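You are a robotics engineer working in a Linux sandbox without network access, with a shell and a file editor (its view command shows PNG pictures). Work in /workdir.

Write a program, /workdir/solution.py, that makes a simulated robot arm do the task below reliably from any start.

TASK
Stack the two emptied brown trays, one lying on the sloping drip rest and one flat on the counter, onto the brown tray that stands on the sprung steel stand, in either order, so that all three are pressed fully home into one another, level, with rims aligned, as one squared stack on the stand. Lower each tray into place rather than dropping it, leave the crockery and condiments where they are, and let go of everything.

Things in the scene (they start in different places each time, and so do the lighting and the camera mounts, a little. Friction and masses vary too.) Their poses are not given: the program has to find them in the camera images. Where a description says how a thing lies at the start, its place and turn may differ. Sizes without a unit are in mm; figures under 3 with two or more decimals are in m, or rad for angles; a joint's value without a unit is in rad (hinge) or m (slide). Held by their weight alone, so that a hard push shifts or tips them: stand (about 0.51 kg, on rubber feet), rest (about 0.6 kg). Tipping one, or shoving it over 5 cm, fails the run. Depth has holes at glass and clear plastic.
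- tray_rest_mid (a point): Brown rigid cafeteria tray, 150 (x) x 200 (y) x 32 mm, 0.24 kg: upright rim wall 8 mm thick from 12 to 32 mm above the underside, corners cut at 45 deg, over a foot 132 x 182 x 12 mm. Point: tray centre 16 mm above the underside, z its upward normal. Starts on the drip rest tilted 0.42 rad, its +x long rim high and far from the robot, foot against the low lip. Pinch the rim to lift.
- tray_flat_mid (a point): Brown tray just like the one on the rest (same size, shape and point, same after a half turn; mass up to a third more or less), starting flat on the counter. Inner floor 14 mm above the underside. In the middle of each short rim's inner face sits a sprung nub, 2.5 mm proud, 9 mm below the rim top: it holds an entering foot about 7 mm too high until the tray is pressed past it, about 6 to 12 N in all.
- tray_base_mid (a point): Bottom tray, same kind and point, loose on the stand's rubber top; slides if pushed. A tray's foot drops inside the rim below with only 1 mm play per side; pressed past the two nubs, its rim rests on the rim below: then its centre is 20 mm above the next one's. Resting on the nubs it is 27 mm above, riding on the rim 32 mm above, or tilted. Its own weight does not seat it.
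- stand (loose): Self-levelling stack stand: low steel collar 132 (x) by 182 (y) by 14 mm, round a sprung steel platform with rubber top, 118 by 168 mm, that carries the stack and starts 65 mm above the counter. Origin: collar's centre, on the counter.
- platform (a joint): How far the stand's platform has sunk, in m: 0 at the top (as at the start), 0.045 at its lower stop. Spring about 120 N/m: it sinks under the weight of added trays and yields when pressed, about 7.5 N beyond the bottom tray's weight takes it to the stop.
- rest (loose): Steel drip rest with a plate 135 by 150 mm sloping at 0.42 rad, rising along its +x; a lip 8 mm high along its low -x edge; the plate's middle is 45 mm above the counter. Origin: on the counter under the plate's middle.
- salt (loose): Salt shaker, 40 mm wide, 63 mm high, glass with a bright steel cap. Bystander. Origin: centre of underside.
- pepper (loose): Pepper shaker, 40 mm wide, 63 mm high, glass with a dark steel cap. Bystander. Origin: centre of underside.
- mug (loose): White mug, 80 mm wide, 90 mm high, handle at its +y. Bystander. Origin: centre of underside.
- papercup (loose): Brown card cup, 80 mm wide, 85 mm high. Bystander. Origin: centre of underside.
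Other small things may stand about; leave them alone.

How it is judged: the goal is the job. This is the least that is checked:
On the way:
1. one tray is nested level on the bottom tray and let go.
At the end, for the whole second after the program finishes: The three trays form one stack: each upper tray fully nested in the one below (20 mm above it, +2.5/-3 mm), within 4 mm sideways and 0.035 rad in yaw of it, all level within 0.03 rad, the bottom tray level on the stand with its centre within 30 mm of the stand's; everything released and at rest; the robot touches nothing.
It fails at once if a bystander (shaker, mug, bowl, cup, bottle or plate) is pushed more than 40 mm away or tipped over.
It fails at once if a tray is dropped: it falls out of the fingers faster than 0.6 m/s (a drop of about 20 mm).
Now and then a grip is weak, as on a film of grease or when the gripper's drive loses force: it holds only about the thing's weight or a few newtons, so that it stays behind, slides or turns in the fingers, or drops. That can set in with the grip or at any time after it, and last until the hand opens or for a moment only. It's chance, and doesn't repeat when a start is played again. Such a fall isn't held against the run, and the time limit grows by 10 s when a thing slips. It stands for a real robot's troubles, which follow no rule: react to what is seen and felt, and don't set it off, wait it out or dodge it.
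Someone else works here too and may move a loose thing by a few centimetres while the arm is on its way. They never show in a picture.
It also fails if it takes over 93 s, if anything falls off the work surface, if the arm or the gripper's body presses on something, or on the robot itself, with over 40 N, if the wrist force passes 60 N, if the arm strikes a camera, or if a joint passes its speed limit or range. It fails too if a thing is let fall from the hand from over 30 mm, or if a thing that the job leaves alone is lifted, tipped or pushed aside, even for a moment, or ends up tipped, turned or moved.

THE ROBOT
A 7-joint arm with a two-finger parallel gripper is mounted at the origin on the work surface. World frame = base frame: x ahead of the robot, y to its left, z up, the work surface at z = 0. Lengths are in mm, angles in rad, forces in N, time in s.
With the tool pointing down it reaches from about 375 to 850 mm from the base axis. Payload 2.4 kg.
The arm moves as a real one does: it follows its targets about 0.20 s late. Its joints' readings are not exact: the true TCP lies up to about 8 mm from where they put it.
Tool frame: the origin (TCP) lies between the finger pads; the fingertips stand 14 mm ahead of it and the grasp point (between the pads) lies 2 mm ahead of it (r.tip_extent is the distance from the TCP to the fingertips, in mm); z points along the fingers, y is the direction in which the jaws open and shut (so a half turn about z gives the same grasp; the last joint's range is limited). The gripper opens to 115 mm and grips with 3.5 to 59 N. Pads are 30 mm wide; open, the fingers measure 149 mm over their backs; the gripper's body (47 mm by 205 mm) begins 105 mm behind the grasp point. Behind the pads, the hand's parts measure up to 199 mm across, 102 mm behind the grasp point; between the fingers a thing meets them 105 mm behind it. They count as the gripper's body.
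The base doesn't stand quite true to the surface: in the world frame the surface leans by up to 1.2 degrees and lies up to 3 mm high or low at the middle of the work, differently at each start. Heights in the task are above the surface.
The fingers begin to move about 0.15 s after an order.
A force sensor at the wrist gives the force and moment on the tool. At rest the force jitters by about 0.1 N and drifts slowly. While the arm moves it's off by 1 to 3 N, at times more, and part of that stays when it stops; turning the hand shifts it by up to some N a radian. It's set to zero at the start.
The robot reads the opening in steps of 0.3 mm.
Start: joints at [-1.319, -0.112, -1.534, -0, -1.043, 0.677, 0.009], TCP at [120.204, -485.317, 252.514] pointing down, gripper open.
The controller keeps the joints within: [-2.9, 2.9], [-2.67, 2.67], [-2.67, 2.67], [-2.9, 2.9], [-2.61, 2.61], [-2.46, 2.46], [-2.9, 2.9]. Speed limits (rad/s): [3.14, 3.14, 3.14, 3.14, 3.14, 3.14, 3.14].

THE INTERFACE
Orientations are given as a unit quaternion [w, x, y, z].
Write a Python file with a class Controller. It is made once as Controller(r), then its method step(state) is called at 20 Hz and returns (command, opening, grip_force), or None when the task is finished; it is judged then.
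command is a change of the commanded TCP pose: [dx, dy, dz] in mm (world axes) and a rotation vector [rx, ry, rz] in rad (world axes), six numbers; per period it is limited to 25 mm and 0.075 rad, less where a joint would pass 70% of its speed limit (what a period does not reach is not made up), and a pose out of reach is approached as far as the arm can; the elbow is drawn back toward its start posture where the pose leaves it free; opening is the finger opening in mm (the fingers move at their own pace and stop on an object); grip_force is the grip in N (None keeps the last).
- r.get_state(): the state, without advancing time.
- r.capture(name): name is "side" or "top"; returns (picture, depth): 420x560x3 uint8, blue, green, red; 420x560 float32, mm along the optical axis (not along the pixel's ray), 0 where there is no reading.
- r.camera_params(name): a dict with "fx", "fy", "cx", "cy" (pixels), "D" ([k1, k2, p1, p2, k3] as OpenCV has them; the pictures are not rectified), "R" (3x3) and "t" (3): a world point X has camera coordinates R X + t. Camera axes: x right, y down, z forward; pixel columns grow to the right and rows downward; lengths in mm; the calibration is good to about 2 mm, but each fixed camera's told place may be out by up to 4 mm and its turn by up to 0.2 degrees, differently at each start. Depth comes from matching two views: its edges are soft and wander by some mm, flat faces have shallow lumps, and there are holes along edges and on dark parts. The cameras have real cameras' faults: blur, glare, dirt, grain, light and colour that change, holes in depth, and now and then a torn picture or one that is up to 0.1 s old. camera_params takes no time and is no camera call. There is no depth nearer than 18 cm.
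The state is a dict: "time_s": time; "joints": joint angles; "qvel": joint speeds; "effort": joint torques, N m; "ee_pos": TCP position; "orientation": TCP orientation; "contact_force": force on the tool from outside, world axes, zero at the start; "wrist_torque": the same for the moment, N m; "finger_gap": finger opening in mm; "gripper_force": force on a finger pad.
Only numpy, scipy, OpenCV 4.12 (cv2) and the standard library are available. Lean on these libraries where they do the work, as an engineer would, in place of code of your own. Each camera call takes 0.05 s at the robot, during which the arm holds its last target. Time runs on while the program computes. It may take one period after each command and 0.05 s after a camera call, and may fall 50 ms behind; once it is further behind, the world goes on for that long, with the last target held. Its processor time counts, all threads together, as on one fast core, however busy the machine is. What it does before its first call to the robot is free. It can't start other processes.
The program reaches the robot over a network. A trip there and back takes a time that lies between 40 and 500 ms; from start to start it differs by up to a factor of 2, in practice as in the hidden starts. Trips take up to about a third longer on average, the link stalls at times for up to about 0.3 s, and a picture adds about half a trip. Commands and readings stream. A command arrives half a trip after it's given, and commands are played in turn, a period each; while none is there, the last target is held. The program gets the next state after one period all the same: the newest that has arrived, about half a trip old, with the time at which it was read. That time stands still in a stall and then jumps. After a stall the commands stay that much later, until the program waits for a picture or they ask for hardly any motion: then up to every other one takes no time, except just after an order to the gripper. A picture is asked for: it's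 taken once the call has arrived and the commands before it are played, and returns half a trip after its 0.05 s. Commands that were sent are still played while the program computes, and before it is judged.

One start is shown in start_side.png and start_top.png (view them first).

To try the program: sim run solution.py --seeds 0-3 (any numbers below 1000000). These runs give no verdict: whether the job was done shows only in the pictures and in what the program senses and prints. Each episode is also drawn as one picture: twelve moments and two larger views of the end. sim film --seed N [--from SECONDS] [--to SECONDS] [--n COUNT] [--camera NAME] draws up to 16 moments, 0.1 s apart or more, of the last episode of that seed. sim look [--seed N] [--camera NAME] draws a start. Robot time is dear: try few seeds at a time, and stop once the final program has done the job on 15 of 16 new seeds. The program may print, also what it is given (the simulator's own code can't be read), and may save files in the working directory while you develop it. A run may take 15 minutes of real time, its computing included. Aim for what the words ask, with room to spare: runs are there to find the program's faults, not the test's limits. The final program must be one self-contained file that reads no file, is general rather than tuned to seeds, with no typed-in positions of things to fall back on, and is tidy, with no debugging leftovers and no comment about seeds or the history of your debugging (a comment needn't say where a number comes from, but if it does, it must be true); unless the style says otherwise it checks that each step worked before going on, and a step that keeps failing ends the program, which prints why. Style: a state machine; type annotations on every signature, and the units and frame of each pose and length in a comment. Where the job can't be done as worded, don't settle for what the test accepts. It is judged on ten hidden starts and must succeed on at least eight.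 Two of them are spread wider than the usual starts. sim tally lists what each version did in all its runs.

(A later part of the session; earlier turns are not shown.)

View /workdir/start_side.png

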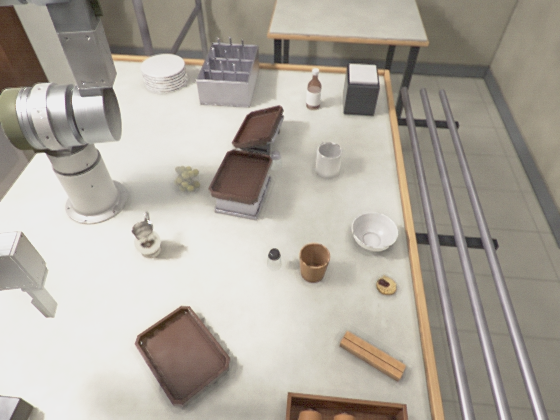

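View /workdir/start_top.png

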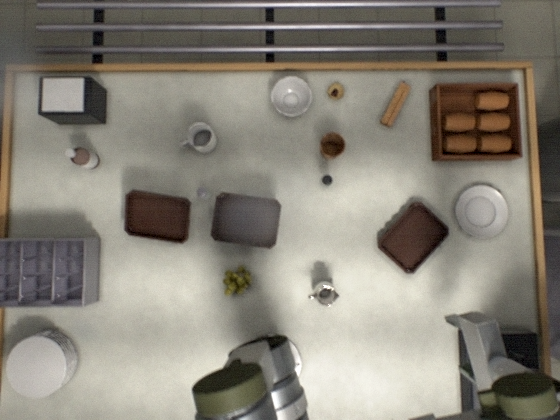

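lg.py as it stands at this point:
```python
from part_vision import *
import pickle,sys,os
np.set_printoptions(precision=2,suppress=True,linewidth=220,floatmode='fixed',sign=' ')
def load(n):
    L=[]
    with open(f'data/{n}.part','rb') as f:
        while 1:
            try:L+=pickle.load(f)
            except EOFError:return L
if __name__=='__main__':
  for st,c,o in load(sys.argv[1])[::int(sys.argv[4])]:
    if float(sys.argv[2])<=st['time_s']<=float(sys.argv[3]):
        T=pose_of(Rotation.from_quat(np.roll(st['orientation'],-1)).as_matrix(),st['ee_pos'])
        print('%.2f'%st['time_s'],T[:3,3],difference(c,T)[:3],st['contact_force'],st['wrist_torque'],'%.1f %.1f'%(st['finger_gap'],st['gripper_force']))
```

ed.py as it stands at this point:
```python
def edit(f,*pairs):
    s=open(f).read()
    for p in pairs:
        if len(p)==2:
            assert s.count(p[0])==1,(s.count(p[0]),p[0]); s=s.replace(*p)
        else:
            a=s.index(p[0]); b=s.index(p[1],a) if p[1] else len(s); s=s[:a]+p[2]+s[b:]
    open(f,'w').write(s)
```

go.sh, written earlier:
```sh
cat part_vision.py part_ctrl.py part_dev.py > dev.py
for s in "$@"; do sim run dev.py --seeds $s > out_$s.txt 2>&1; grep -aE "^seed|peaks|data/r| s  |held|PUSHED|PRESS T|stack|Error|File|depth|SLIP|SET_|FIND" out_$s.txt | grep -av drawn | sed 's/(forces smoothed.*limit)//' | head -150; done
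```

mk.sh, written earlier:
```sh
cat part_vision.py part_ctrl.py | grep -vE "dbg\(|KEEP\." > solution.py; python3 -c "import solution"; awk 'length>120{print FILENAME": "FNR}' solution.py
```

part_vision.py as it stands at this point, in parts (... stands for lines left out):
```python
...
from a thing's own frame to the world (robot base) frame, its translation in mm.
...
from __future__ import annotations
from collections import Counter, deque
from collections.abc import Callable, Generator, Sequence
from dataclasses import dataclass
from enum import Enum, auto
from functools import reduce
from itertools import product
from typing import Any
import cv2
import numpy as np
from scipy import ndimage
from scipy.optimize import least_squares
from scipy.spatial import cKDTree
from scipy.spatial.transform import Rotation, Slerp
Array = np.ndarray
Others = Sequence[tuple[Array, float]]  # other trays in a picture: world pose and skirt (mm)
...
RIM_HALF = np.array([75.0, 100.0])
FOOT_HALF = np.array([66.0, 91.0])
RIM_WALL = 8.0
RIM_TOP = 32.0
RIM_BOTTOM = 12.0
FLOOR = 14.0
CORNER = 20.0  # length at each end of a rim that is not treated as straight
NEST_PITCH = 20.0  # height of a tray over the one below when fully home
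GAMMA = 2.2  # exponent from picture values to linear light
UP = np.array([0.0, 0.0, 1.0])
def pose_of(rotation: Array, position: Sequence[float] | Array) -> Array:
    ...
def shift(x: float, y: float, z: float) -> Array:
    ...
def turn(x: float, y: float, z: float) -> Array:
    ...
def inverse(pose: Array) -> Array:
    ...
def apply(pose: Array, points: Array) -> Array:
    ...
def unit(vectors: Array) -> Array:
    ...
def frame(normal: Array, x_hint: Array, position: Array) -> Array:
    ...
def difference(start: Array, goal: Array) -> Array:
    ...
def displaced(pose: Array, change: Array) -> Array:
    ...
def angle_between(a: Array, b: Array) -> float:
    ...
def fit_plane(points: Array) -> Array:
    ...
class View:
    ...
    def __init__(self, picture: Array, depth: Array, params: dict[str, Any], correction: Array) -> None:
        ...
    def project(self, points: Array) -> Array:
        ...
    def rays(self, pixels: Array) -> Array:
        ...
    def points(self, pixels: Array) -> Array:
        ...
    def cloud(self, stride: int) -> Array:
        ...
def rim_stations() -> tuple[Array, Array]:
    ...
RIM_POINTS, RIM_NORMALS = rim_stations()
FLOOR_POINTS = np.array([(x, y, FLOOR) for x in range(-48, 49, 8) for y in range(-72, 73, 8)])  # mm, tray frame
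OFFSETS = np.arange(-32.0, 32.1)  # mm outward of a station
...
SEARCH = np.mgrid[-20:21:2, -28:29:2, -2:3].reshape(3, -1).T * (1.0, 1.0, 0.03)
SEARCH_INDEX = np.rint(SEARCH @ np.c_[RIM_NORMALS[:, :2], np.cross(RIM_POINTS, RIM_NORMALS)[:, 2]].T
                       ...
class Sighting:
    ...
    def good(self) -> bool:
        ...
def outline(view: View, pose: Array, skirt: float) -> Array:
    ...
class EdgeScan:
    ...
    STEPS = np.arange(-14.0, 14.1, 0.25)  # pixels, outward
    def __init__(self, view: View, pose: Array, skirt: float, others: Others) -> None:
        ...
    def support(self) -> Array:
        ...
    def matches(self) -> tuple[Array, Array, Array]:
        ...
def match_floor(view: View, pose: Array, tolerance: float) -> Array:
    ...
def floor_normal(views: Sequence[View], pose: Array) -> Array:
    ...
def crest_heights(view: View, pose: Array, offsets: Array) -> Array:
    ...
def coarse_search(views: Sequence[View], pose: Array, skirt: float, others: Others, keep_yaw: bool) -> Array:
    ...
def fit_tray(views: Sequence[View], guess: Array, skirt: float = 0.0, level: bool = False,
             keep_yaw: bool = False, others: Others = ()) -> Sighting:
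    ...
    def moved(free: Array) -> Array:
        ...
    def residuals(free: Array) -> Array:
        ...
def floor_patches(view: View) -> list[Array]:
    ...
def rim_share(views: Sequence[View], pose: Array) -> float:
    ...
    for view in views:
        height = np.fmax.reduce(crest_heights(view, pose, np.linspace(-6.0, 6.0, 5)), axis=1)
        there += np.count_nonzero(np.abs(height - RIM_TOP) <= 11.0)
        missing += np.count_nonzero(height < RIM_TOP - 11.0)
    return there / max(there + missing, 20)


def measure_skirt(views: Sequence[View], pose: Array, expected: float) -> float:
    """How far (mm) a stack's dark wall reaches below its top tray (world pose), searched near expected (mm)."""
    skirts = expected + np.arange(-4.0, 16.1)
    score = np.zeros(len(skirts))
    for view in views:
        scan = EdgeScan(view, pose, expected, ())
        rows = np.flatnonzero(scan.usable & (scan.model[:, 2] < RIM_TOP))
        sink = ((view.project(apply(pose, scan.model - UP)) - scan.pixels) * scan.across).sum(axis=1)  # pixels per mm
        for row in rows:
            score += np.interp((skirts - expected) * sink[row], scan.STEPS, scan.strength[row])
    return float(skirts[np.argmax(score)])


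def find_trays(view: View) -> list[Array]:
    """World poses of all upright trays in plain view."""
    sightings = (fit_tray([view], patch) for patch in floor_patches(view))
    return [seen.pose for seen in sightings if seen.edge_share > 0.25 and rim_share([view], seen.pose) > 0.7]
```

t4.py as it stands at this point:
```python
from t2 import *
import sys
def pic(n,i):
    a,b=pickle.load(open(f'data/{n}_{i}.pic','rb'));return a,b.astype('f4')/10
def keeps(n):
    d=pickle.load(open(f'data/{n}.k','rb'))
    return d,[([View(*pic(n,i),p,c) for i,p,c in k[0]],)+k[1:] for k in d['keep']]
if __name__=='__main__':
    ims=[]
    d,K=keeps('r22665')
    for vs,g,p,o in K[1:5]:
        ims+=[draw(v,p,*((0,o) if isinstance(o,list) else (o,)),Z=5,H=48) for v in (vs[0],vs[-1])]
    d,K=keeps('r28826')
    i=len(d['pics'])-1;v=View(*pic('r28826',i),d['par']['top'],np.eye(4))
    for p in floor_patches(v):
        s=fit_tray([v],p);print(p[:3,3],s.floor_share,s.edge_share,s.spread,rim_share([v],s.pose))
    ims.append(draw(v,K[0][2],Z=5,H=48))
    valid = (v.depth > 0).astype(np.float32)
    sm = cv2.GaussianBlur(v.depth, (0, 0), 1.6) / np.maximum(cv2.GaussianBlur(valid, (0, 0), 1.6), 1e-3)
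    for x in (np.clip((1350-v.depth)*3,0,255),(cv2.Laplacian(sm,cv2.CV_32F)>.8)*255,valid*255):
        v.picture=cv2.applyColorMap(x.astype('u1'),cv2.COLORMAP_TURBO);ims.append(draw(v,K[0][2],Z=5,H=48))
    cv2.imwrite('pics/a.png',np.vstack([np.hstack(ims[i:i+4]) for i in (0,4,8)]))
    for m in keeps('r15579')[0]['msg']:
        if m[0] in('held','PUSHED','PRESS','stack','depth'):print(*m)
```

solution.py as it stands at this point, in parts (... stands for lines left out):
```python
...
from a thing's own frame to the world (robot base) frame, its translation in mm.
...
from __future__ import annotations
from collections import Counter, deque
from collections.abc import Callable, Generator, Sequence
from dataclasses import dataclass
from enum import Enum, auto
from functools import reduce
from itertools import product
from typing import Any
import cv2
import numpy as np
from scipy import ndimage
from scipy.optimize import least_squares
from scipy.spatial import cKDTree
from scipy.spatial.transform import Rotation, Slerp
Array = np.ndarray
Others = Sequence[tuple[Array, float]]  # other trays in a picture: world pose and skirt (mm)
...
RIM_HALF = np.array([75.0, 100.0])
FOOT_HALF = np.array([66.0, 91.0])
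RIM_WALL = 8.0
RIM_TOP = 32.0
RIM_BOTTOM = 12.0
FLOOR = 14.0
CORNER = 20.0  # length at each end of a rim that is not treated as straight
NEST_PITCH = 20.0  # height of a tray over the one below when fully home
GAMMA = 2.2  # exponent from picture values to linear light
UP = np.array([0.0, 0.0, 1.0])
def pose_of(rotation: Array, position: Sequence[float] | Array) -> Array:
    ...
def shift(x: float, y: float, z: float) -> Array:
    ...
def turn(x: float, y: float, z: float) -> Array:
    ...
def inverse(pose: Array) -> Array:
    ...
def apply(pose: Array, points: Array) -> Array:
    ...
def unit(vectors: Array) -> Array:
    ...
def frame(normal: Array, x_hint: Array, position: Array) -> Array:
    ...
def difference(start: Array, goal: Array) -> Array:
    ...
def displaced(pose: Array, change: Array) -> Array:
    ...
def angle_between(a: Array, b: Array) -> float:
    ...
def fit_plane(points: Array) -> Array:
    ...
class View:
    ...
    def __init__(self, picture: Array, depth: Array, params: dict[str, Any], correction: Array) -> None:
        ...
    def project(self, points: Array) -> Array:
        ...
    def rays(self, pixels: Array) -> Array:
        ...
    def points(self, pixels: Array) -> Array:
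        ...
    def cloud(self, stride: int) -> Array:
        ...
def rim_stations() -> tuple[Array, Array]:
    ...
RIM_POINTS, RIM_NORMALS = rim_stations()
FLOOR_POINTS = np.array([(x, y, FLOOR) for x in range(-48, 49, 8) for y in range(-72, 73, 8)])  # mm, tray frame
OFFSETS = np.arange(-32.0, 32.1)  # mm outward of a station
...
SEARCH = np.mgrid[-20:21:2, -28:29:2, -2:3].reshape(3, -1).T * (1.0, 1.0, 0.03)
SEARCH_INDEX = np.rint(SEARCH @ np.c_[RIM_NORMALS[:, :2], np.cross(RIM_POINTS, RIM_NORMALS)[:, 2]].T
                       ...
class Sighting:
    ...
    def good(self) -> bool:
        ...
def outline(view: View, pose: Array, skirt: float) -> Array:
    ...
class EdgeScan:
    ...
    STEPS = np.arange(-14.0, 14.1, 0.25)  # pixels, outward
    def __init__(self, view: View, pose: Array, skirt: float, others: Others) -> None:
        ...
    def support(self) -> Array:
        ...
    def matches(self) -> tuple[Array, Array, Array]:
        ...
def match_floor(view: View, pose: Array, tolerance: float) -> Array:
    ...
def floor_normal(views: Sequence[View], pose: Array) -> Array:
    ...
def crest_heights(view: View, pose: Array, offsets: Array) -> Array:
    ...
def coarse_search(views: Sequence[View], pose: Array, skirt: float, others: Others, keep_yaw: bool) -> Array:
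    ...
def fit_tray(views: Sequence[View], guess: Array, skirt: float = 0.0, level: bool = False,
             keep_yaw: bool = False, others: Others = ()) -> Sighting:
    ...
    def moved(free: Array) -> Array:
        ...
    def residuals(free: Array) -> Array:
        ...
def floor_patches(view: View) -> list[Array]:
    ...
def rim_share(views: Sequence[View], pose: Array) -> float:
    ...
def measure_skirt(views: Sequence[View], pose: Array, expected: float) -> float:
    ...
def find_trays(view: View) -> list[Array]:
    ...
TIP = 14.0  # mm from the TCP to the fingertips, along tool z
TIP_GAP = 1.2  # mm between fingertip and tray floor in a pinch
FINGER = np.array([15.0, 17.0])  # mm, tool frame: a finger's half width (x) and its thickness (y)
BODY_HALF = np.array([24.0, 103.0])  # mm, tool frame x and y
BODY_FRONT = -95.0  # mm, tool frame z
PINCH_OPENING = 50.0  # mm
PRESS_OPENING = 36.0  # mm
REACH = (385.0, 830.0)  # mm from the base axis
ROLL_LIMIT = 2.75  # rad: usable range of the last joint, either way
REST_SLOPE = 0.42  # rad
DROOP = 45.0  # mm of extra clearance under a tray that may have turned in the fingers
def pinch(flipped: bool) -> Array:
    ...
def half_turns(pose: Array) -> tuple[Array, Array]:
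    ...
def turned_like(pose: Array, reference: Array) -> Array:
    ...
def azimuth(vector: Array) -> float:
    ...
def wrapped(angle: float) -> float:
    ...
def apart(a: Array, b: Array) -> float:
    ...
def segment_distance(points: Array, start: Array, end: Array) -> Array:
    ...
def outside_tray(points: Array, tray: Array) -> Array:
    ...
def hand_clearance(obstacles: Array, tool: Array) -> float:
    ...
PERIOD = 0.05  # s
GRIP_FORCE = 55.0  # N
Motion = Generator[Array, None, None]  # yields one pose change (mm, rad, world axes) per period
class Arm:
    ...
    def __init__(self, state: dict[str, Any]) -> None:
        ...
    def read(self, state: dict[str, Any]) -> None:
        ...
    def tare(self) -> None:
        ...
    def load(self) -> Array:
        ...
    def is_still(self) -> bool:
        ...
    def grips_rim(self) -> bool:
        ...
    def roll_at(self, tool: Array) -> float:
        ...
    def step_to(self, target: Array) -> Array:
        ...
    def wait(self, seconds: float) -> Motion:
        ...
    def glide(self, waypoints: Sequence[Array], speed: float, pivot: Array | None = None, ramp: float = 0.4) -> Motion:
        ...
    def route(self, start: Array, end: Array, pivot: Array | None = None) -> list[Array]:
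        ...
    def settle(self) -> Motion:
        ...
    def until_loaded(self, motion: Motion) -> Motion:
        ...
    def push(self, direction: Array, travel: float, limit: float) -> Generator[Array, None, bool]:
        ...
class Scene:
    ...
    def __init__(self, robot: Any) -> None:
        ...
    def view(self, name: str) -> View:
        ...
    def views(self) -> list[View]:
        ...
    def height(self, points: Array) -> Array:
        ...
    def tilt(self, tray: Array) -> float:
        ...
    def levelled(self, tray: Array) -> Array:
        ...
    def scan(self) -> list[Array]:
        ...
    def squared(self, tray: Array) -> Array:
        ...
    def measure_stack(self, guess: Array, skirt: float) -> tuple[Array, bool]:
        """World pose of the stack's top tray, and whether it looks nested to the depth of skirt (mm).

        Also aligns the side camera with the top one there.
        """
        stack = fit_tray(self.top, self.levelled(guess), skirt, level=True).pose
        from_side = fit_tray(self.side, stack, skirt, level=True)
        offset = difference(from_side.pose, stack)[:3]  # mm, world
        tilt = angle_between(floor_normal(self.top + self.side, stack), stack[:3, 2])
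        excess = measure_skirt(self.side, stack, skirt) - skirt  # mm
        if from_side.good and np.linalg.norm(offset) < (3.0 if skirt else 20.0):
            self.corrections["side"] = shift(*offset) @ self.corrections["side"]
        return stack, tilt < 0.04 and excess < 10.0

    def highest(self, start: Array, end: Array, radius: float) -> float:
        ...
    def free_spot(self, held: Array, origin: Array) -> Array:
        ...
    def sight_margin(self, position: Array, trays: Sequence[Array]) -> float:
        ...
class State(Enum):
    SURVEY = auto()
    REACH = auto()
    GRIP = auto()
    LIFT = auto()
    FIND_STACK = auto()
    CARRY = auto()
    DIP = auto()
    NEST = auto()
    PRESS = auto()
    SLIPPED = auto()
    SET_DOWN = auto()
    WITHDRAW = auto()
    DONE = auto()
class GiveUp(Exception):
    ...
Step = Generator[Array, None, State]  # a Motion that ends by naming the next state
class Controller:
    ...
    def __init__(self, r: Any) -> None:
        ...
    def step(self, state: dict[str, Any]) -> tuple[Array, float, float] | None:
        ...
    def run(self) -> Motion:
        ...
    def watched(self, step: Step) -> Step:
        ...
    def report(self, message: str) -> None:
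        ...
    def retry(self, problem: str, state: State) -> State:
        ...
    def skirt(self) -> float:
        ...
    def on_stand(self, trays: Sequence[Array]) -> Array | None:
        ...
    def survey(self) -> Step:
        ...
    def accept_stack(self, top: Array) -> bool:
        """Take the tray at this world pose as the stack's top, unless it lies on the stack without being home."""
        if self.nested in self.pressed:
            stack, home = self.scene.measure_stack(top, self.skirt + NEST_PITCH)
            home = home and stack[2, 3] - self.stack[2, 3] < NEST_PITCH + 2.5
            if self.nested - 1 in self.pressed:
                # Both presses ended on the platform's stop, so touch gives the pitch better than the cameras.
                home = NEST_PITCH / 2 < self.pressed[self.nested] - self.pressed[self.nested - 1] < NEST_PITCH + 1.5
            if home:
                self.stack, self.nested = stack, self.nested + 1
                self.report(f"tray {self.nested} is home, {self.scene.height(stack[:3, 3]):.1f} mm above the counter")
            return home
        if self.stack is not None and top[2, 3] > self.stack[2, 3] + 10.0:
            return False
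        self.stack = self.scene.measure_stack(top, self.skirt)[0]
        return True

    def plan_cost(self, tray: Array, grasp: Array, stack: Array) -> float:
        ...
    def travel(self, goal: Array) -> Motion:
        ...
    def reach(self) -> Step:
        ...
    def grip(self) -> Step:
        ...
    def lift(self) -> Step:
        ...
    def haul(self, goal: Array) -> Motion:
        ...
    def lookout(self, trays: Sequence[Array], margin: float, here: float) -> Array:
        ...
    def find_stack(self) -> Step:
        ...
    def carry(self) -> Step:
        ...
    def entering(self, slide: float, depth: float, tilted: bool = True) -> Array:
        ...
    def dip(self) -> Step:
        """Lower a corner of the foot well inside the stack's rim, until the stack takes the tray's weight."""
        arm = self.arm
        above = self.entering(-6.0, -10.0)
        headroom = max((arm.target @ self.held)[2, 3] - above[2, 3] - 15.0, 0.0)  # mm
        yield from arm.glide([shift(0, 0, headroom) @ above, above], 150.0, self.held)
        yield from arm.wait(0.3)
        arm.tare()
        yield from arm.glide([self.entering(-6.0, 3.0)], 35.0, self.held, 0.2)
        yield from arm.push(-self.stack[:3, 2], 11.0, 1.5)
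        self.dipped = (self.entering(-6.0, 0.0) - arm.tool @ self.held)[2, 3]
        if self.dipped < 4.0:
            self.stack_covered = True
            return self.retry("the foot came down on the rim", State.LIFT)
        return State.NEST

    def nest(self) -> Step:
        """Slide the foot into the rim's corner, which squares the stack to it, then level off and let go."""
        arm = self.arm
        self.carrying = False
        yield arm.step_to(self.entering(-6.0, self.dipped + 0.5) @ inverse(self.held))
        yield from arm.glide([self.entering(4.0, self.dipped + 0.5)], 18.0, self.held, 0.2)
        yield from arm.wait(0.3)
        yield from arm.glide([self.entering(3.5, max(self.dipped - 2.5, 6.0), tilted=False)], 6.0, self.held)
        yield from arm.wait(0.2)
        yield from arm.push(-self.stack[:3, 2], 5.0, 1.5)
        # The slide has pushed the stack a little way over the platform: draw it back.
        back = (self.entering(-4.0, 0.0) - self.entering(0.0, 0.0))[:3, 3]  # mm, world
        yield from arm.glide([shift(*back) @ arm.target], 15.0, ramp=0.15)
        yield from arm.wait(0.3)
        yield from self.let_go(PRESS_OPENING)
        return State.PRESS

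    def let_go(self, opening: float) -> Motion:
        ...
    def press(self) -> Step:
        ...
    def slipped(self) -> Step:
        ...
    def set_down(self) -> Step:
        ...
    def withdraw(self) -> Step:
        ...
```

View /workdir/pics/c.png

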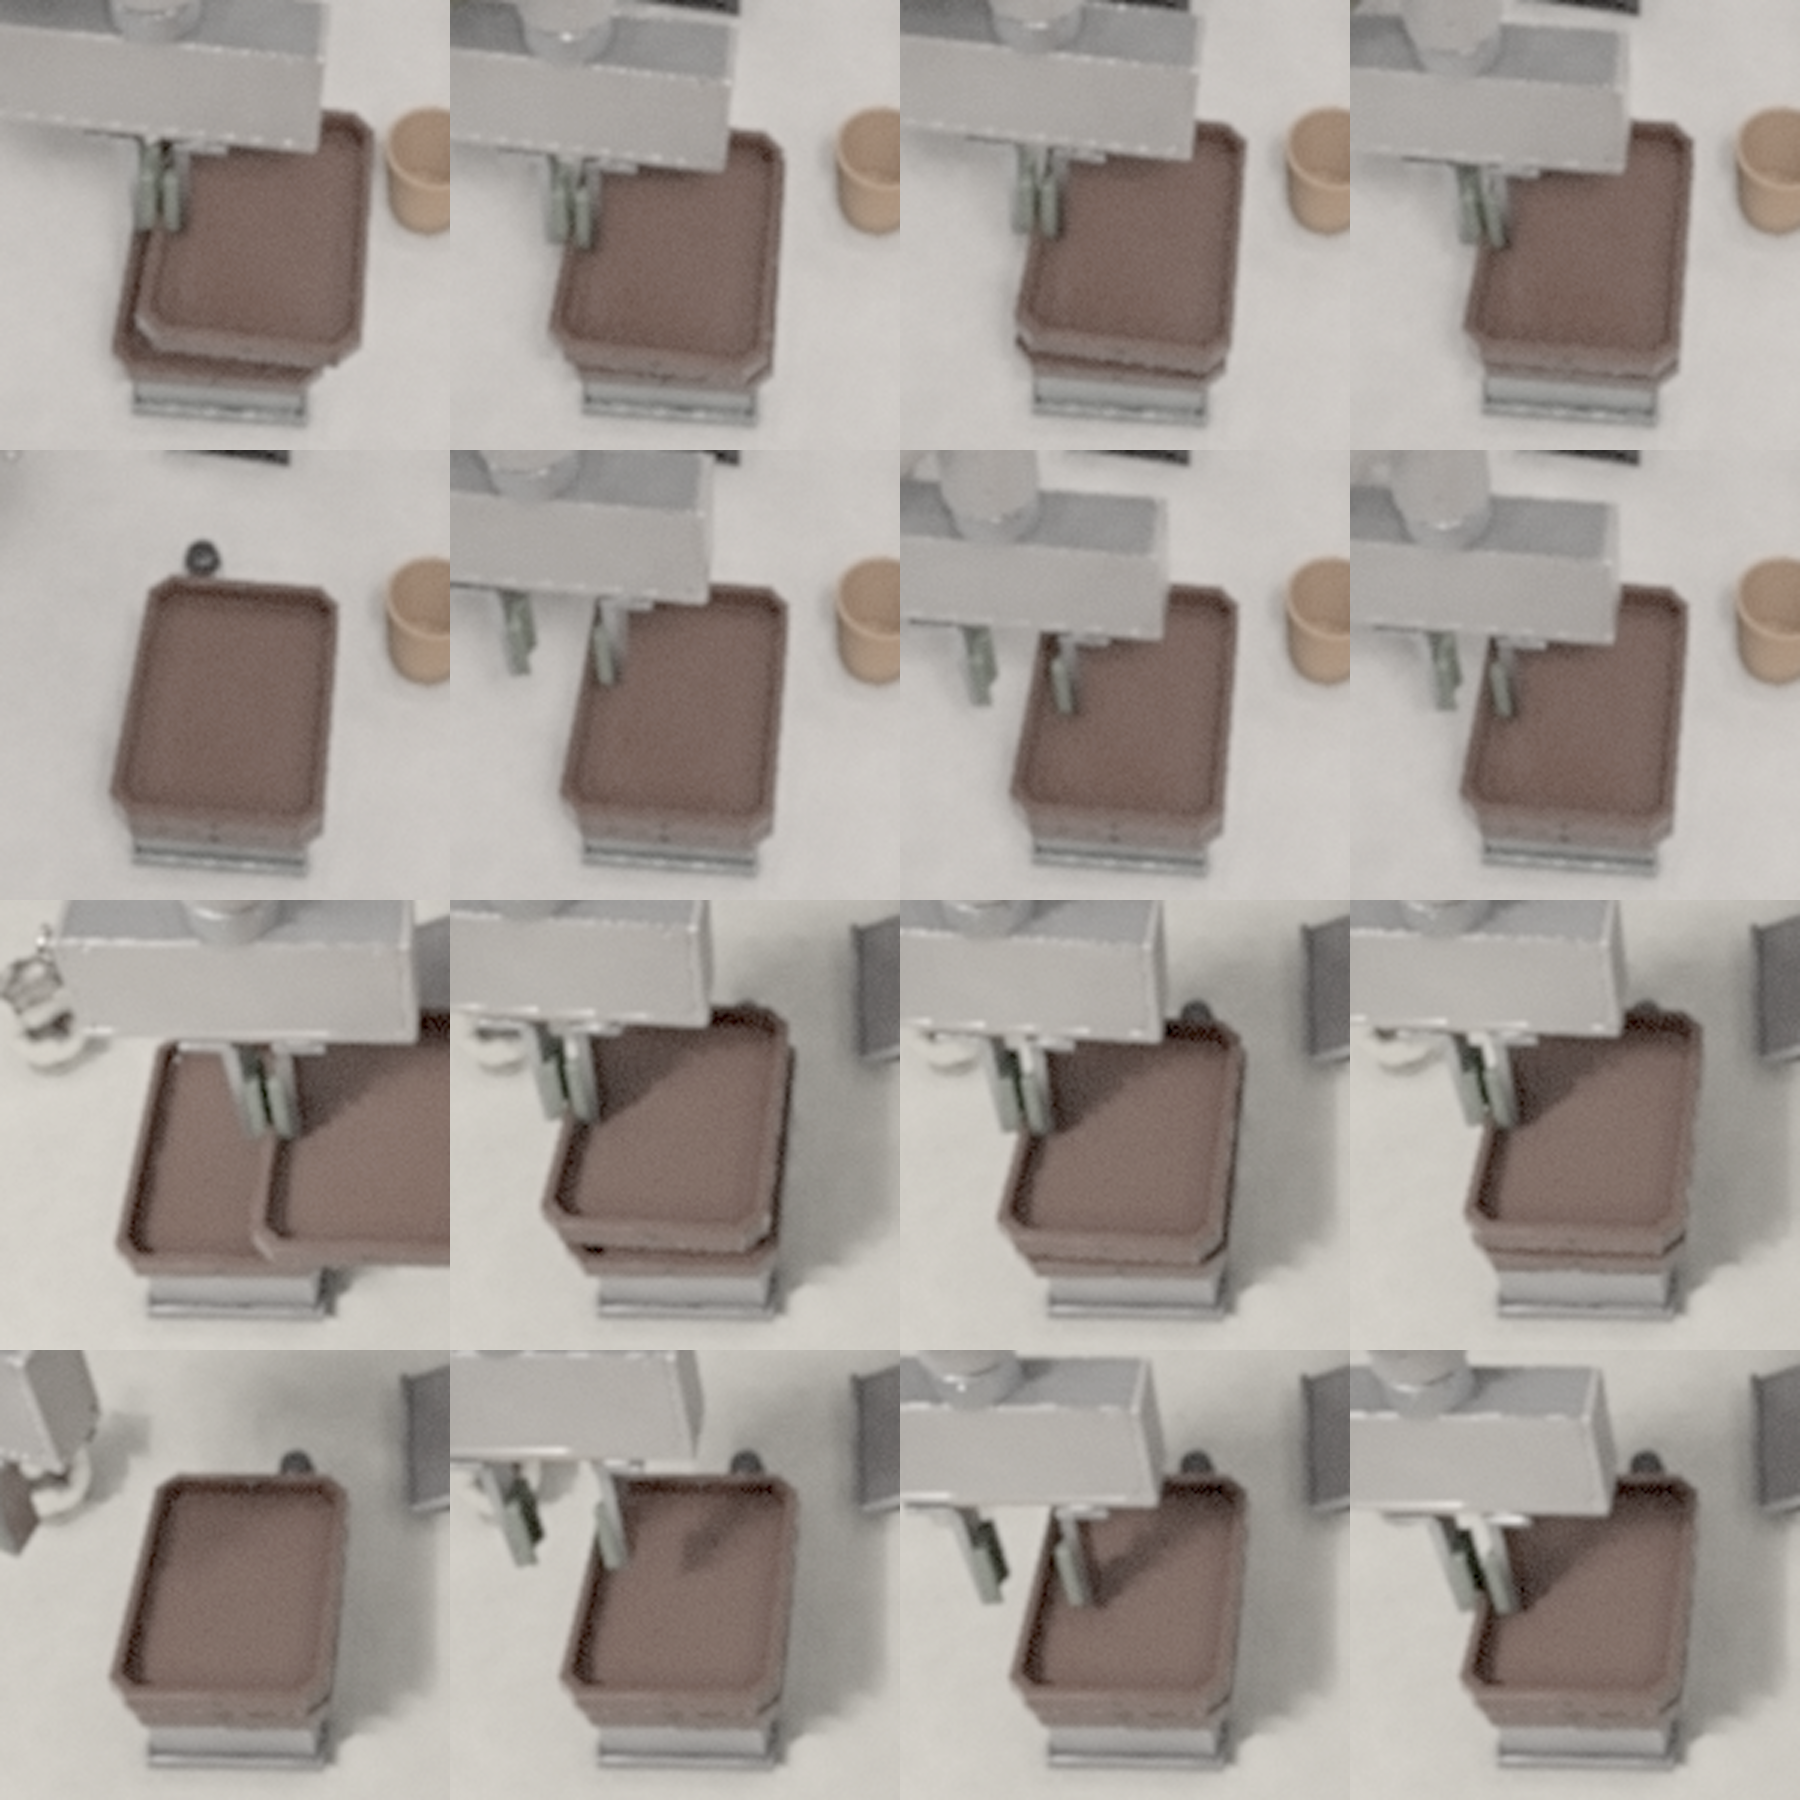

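```bash
cd /workdir; cp solution.py solution_v10.py; cat > part_half.py <<'E'

Dev=Controller
class Controller(Dev):
    def accept_stack(s,top):
        p=bool(s.pressed);r=super().accept_stack(top)
        if p: raise GiveUp('half run, home=%s'%r)
        return r
E
INJ=part_half.py bash go.sh 110-111; grep -ah "stack \[" out_*.txt | awk '{for(i=1;i<=NF;i++) if($i=="tilt") print $(i+1)}' | sort -n | tail -6
```

```text
seed 110: ran (45.3 s, 0.87 s of it while the program computed)
  peaks : {'wrist_N': 22.82, 'joint_speed': 0.41}
    /workdir/data/r9367
    stack [ 545.837 -320.369   61.537] 64.66 side [-11.355   6.454  -4.249] True tilt 0.001 excess 9.0
    10.742 SLIPPED
     11.8 s  the tray slipped out of the fingers
    stack [ 545.789 -320.85    61.853] 64.955 side [-0.048 -0.296  0.045] True tilt 0.004 excess -2.0
    stack rim 1.0 4.0
    held [-3.482 -2.67  -1.54  -0.016 -0.021  0.   ]
    held [-4.014 -3.93  -1.511  0.     0.     0.   ] 0.866 0.33 0.253 0.996
    depth 7.225 [ 0.187 -0.43   1.573]
    PRESS True {1: 102.70669714925648} [-3.638  2.667 21.443]
    stack [ 546.805 -322.694   72.419] 75.46 side [-0.174 -3.69   0.042] True tilt 0.002 excess 16.0
    PUSHED [ 1.192 -1.788 10.558 -0.    -0.    -0.004]
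     43.2 s  giving up: half run, home=False
seed 111: ran (30.53 s, 0.6 s of it while the program computed)
  peaks : {'wrist_N': 24.56, 'joint_speed': 0.47}
    /workdir/data/r28536
    stack [ 420.023 -304.055   69.182] 65.131 side [-3.9   -4.222 -1.125] True tilt 0.01 excess 16.0
    stack rim 0.983 2.0
    held [  3.116 -17.594   0.985  -0.016  -0.007   0.   ]
    held [  2.939 -17.219   0.871   0.      0.      0.   ] 0.935 0.616 0.105 0.958
    depth 6.348 [-0.028 -0.279  2.134]
    PRESS True {1: 108.45277262238552} [-2.785  3.715 22.305]
    stack [ 420.86  -301.756   86.608] 82.589 side [-1.503  7.579  0.183] True tilt 0.071 excess 1.0
    PUSHED [ 0.931  2.077 17.449 -0.     0.    -0.008]
     28.5 s  giving up: half run, home=False
0.014
0.015
0.016
0.016
0.071
0.087
```

```bash
cd /workdir; cat > t6.py <<'E'
import part_vision as pv
_vi=pv.View.__init__
def _i(s,p,*a): _vi(s,p,*a);s.picture=p
pv.View.__init__=_i
from t4 import *
if __name__=='__main__':
  ims=[]
  for n,ks in(('r28536',(0,1,2)),('r9367',(1,2,3))):
    d,K=keeps(n)
    for k in ks:
        vs,g,p,o=K[k]
        ims+=[draw(v,p,*((0,o) if isinstance(o,list) else (o,)),Z=4,H=62) for v in (vs[0],vs[-1])]
  cv2.imwrite('pics/a.png',np.vstack([np.hstack(ims[i:i+4]) for i in (0,4,8)]))
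E
python3 t6.py; python3 lg.py r28536 15.5 21.5 3; sim tally | tail -2
```

View /workdir/pics/a.png

```text
15.62 [ 382.43 -300.53  159.16] [35.81 -4.24  5.75] [-0.16 -1.54 -2.88] [ 0.09  0.18 -0.00] 7.7 55.0
15.77 [ 361.90 -298.13  157.11] [19.94 -2.36  5.23] [ 0.05 -0.01 -2.92] [ 0.13  0.22 -0.01] 7.7 55.0
15.92 [ 348.49 -296.45  154.35] [ 6.61 -0.69  2.54] [-0.30  0.25 -3.09] [ 0.16  0.20 -0.01] 7.7 55.0
16.07 [ 343.90 -296.04  152.51] [ 2.03 -0.28  0.70] [-0.18 -0.19 -3.45] [ 0.17  0.13 -0.01] 7.7 55.0
16.21 [ 342.73 -295.94  151.89] [ 0.85 -0.17  1.19] [-0.20 -0.15 -3.55] [ 0.13  0.11 -0.01] 7.7 55.0
16.37 [ 342.33 -295.91  151.64] [ 0.47 -0.09  5.95] [ 0.22 -0.22 -3.32] [ 0.11  0.11 -0.03] 7.7 55.0
16.52 [ 341.56 -295.49  149.61] [-0.29  0.38  9.04] [-0.10 -0.20 -2.97] [ 0.13  0.11 -0.00] 7.7 55.0
16.67 [ 341.18 -295.30  146.02] [-0.66  0.58  7.21] [-0.17  0.18 -3.25] [ 0.16  0.11  0.00] 7.7 55.0
16.82 [ 342.05 -295.96  142.21] [ 0.21 -0.07  4.90] [ 0.13 -0.42 -3.31] [ 0.12  0.10 -0.01] 7.7 55.0
16.97 [ 341.82 -295.83  139.28] [-0.01  0.08  3.47] [-0.20 -0.61 -3.09] [ 0.12  0.10 -0.02] 7.7 55.0
17.12 [ 341.99 -295.95  137.43] [ 0.16 -0.02  3.11] [-0.10  0.05 -2.77] [ 0.16  0.11 -0.01] 7.7 55.0
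17.27 [ 341.94 -295.93  135.72] [ 0.12  0.01  2.91] [-0.01 -0.43 -2.40] [ 0.18  0.13  0.02] 7.7 55.0
17.42 [ 341.95 -295.99  134.53] [-0.25 -0.50 -0.42] [-0.19 -0.15 -1.05] [ 0.26  0.23  0.01] 7.7 55.0
17.57 [ 342.00 -296.00  134.34] [-1.90 -2.45 -0.59] [-0.38 -0.07 -0.76] [ 0.30  0.23  0.01] 7.7 55.0
17.71 [ 341.95 -296.00  134.22] [-3.72 -4.49 -0.69] [-0.31 -0.16 -0.92] [ 0.26  0.24  0.00] 7.7 55.0
17.87 [ 343.12 -294.85  134.25] [-4.33 -5.37 -0.63] [-0.06 -0.53 -0.93] [ 0.16  0.20  0.01] 7.7 55.0
18.02 [ 345.34 -292.22  133.94] [-3.89 -4.78 -0.92] [-0.02 -0.49 -2.85] [ 0.11  0.06 -0.04] 7.7 55.0
18.17 [ 346.89 -290.12  133.65] [-3.94 -4.53 -1.19] [-0.68 -2.90 -2.00] [-0.40  0.23 -0.07] 7.7 55.0
18.32 [ 348.64 -287.71  133.94] [-2.48 -2.45 -0.89] [-0.82 -2.13 -2.59] [-0.30  0.25 -0.08] 7.7 55.0
18.47 [ 349.77 -286.07  134.31] [-1.35 -0.81 -0.53] [-0.95 -1.72 -2.79] [-0.21  0.36 -0.12] 7.7 55.0
18.61 [ 350.13 -285.63  134.53] [-0.99 -0.36 -0.29] [-1.15 -1.77 -2.74] [-0.19  0.43 -0.12] 7.7 55.1
18.77 [ 350.24 -285.52  134.65] [-0.78 -0.17  0.22] [-1.40 -1.52 -2.99] [-0.13  0.47 -0.11] 7.7 55.1
18.92 [ 350.58 -285.27  134.62] [-0.18  0.32  1.33] [-1.24 -1.68 -3.19] [-0.14  0.50 -0.10] 7.7 55.1
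19.06 [ 352.11 -283.97  134.48] [ 1.66  1.91  2.52] [-0.82 -0.87 -2.88] [-0.08  0.40 -0.10] 7.7 55.0
19.21 [ 352.06 -284.23  133.93] [ 1.92  1.93  3.30] [-0.90 -0.25 -2.53] [ 0.20  0.44 -0.07] 7.7 55.0
19.37 [ 351.77 -285.47  131.67] [ 1.93  0.96  2.38] [ 0.40 -0.31 -3.03] [ 0.13  0.14  0.00] 7.7 55.0
19.51 [ 350.84 -286.17  130.58] [ 1.29  0.54  2.63] [ 0.17 -0.16 -2.90] [ 0.10  0.16  0.00] 7.7 55.0
19.66 [ 350.36 -286.58  129.76] [ 1.11  0.40  3.15] [-0.10  0.03 -2.31] [ 0.06  0.12 -0.00] 7.7 55.0
19.82 [ 350.18 -286.87  128.75] [ 1.22  0.38  3.48] [-0.20  0.07 -1.50] [ 0.03  0.03  0.03] 7.7 55.0
19.97 [ 350.02 -287.26  127.58] [ 1.34  0.25  3.61] [ 0.13  0.06 -0.75] [-0.01 -0.04  0.06] 7.7 55.0
20.12 [ 349.76 -287.48  126.13] [ 1.25  0.19  2.96] [ 0.66  0.28 -0.76] [-0.02 -0.09  0.09] 7.7 55.0
20.27 [ 349.19 -287.79  124.74] [ 0.71 -0.09  1.69] [ 0.46 -0.36 -0.59] [-0.12  0.01  0.08] 7.7 55.0
20.42 [ 348.82 -287.92  123.68] [ 0.33 -0.23  0.64] [ 0.63 -0.31 -0.51] [-0.18 -0.01  0.07] 7.7 55.0
20.57 [ 348.73 -287.95  123.27] [ 0.74  0.31  0.22] [ 0.75 -0.51 -0.41] [-0.20 -0.02  0.06] 7.7 55.0
20.71 [ 348.72 -287.95  123.17] [ 2.20  2.00  0.10] [ 0.76 -0.54 -0.50] [-0.21  0.01  0.04] 7.7 55.0
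20.87 [ 348.57 -288.11  123.11] [ 3.47  3.48  0.02] [ 1.88  0.76 -0.27] [ 0.06 -0.31  0.05] 7.7 55.0
21.02 [ 347.88 -289.56  123.23] [ 3.11  2.40  0.14] [ 3.30  1.17 -0.47] [ 0.18 -0.58  0.18] 7.7 55.0
21.17 [ 346.54 -290.98  123.17] [ 1.77  0.98  0.08] [ 3.36  1.15 -0.31] [ 0.20 -0.61  0.22] 7.7 55.0
21.31 [ 346.03 -291.59  123.16] [ 1.26  0.36  0.06] [ 3.10  1.20 -0.39] [ 0.19 -0.60  0.20] 7.7 55.0
21.47 [ 345.88 -291.74  123.12] [ 1.11  0.22  0.03] [ 3.04  1.51 -0.56] [ 0.20 -0.60  0.23] 7.7 55.0
version 10, solution.py as it stands: 16 runs, on seeds 100-115; peak wrist force 28 N, highest fall 0 mm, largest shift of a thing to be left alone 9 mm
version 11, dev.py: 2 runs, on seeds 110-111; peak wrist force 25 N, highest fall 0 mm, largest shift of a thing to be left alone 5 mm
```

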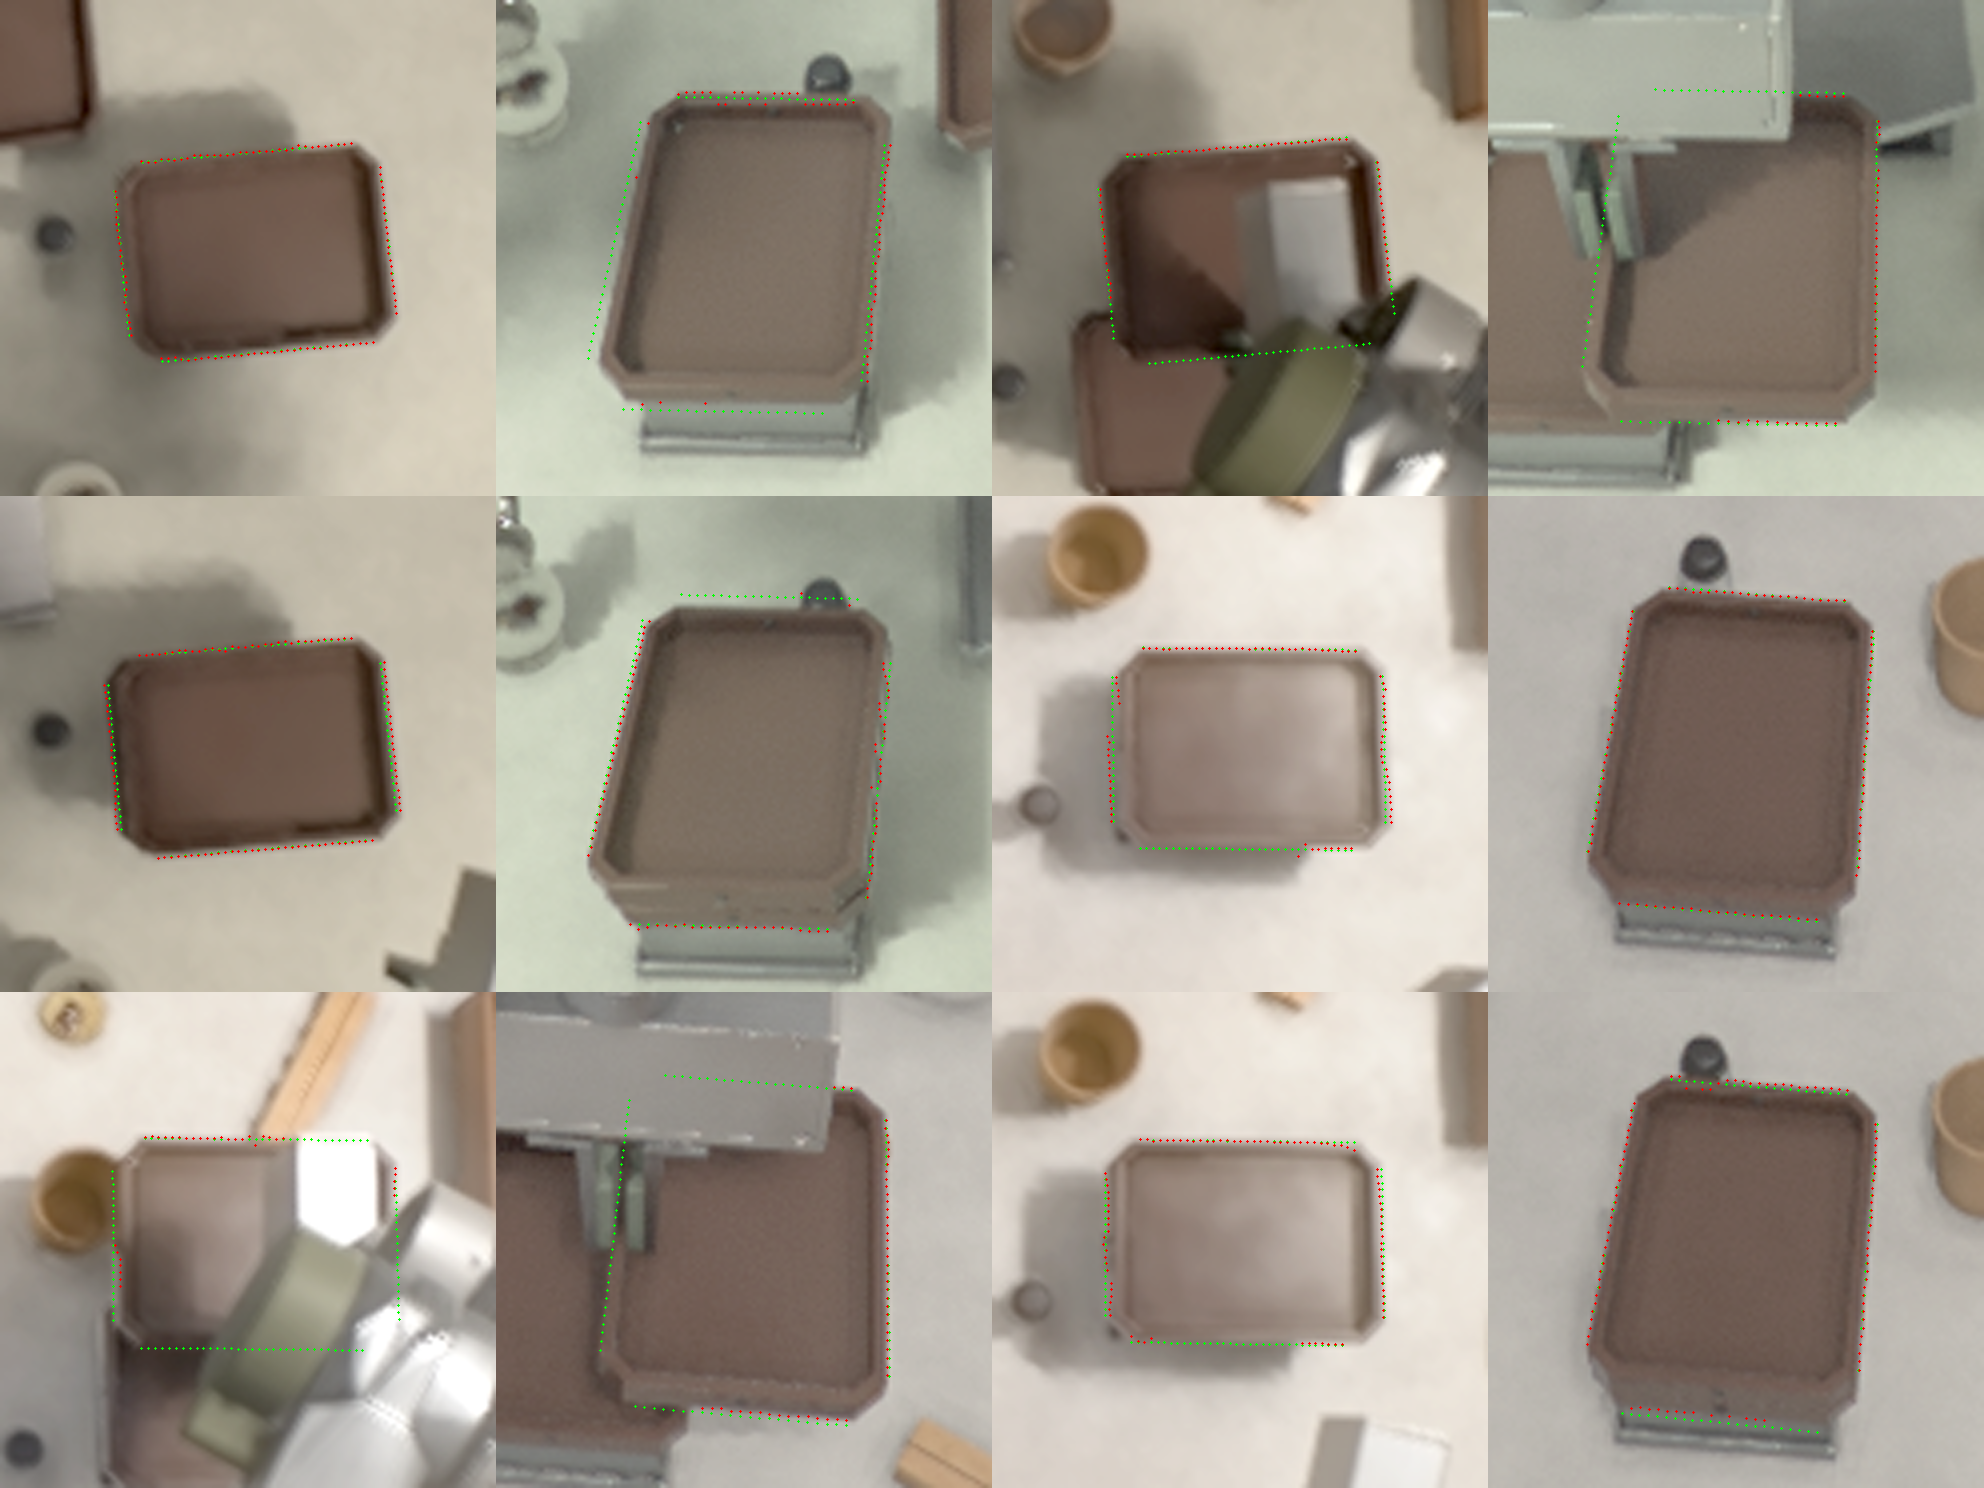

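```bash
cd /workdir; python3 - <<'E'
from ed import edit
edit('part_vision.py',("def measure_skirt(","def find_trays(",""))
edit('part_ctrl.py',
('''and whether it looks nested to the depth of skirt (mm).

        Also aligns the side camera with the top one there.''','''and whether it lies level.

        Also aligns the side camera with the top one there. For skirt (mm) see outline().'''),
("        excess = measure_skirt(self.side, stack, skirt) - skirt  # mm\n",""),
(', "excess", excess',''),("tilt < 0.04 and excess < 10.0","tilt < 0.035"),
("            home = home and stack[2, 3] - self.stack[2, 3] < NEST_PITCH + 2.5","            # A tray that rides on the rim is either tilted or too high.\n            home = home and stack[2, 3] - self.stack[2, 3] < NEST_PITCH + 1.5"),
("        yield from arm.glide([self.entering(4.0","        yield from arm.wait(0.2)\n",'''        yield from arm.glide([self.entering(3.5, self.dipped + 0.5)], 18.0, self.held, 0.2)
        yield from arm.wait(0.15)
        # Sink in as far as it now goes and keep against the walls, so that the raised edges land inside too.
        yield from arm.push(-self.stack[:3, 2], 3.5, 3.0)
        yield from arm.wait(0.15)
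        yield from arm.glide([self.entering(5.5, max(self.dipped - 2.0, 7.0), tilted=False)], 6.0, self.held)
'''),
("self.entering(-4.0, 0.0)","self.entering(-6.0, 0.0)"),
("[shift(*back) @ arm.target], 15.0","[shift(*back) @ arm.target], 20.0"),
)
E
bash mk.sh; bash go.sh 110-111; python3 - <<'E'
from lg import *
for n in('r28536',):
    M=pickle.load(open(f'data/{n}.k','rb'))['msg']
    for m in M:
        if len(m)==2 and m[1]=='NEST': os.system(f'python3 lg.py {n} {m[0]-.6} {m[0]+4} 4');print(flush=True)
E
```

```text
seed 110: ran (71.39 s, 1.19 s of it while the program computed)
  peaks : {'wrist_N': 23.29, 'joint_speed': 0.41}
    /workdir/data/r9367
    stack [ 545.837 -320.369   61.537] 64.66 side [-11.355   6.454  -4.249] True tilt 0.001
    stack rim 1.0 4.0
    held [-3.758 -2.178 -1.845 -0.012 -0.009  0.   ]
    held [-3.987 -1.497 -1.912  0.     0.     0.   ] 0.834 0.464 0.174 0.985
    depth 7.068 [-0.543 -0.053  1.781]
    PRESS True {1: 102.71598027457524} [-4.195  2.927 21.993]
    stack [ 547.231 -322.514   72.462] 75.509 side [-0.406 -2.549 -0.013] True tilt 0.003
    PUSHED [ 1.581 -2.082 10.911 -0.    -0.    -0.002]
     30.3 s  tray 2 is home, 75.5 mm above the counter
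     39.3 s  the fingers have no firm hold on the rim
    stack [ 547.273 -322.4     72.467] 75.48 side [ 0.06  -0.04   0.327] True tilt 0.013
    stack rim 1.0 6.0
    held [-4.182 -8.334  0.509 -0.019 -0.017  0.   ]
    held [-4.554 -7.408  0.474  0.     0.     0.   ] 0.883 0.446 0.147 1.0
    depth 7.064 [-0.013 -0.178  1.995]
    PRESS True {1: 102.71598027457524, 2: 122.60845177689148} [-3.849  2.848 21.847]
    stack [ 549.695 -325.925   92.145] 95.243 side [ 0.37   1.749 -0.642] True tilt 0.007
    PUSHED [ 2.757 -3.412 19.654  0.     0.    -0.003]
     69.3 s  tray 3 is home, 95.2 mm above the counter
     69.3 s  done: three trays nested on the stand
seed 111: ran (58.37 s, 0.92 s of it while the program computed)
  peaks : {'wrist_N': 25.43, 'joint_speed': 0.47}
    /workdir/data/r28536
    stack [ 420.023 -304.055   69.182] 65.131 side [-3.9   -4.222 -1.125] True tilt 0.01
    stack rim 0.983 2.0
    held [  3.116 -17.594   0.985  -0.016  -0.007   0.   ]
    held [  2.939 -17.219   0.871   0.      0.      0.   ] 0.935 0.616 0.105 0.958
    depth 6.348 [-0.093 -0.29   2.237]
    PRESS True {1: 102.26301643740182} [-3.255  3.327 23.489]
    stack [ 420.748 -304.181   79.589] 75.343 side [-0.532 -1.992 -0.451] True tilt 0.005
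    PUSHED [ 0.678 -0.27  10.407 -0.     0.    -0.005]
     29.0 s  tray 2 is home, 75.3 mm above the counter
    stack rim 1.0 2.828
    held [ 2.948 -8.812  0.12  -0.02  -0.004  0.   ]
    held [ 2.852 -8.267  0.04   0.     0.     0.   ] 0.895 0.616 0.111 0.982
    depth 8.801 [-0.084 -0.104  1.655]
    PRESS True {1: 102.26301643740182, 2: 121.99836257725804} [-2.74   3.463 22.796]
    stack [ 423.619 -305.59   100.189] 96.135 side [-0.171  2.777  0.745] True tilt 0.005
    PUSHED [ 2.701 -1.786 20.593 -0.    -0.    -0.009]
     56.4 s  tray 3 is home, 96.1 mm above the counter
     56.4 s  done: three trays nested on the stand
Traceback (most recent call last):
  File "<stdin>", line 5, in <module>
ValueError: The truth value of an array with more than one element is ambiguous. Use a.any() or a.all()
```

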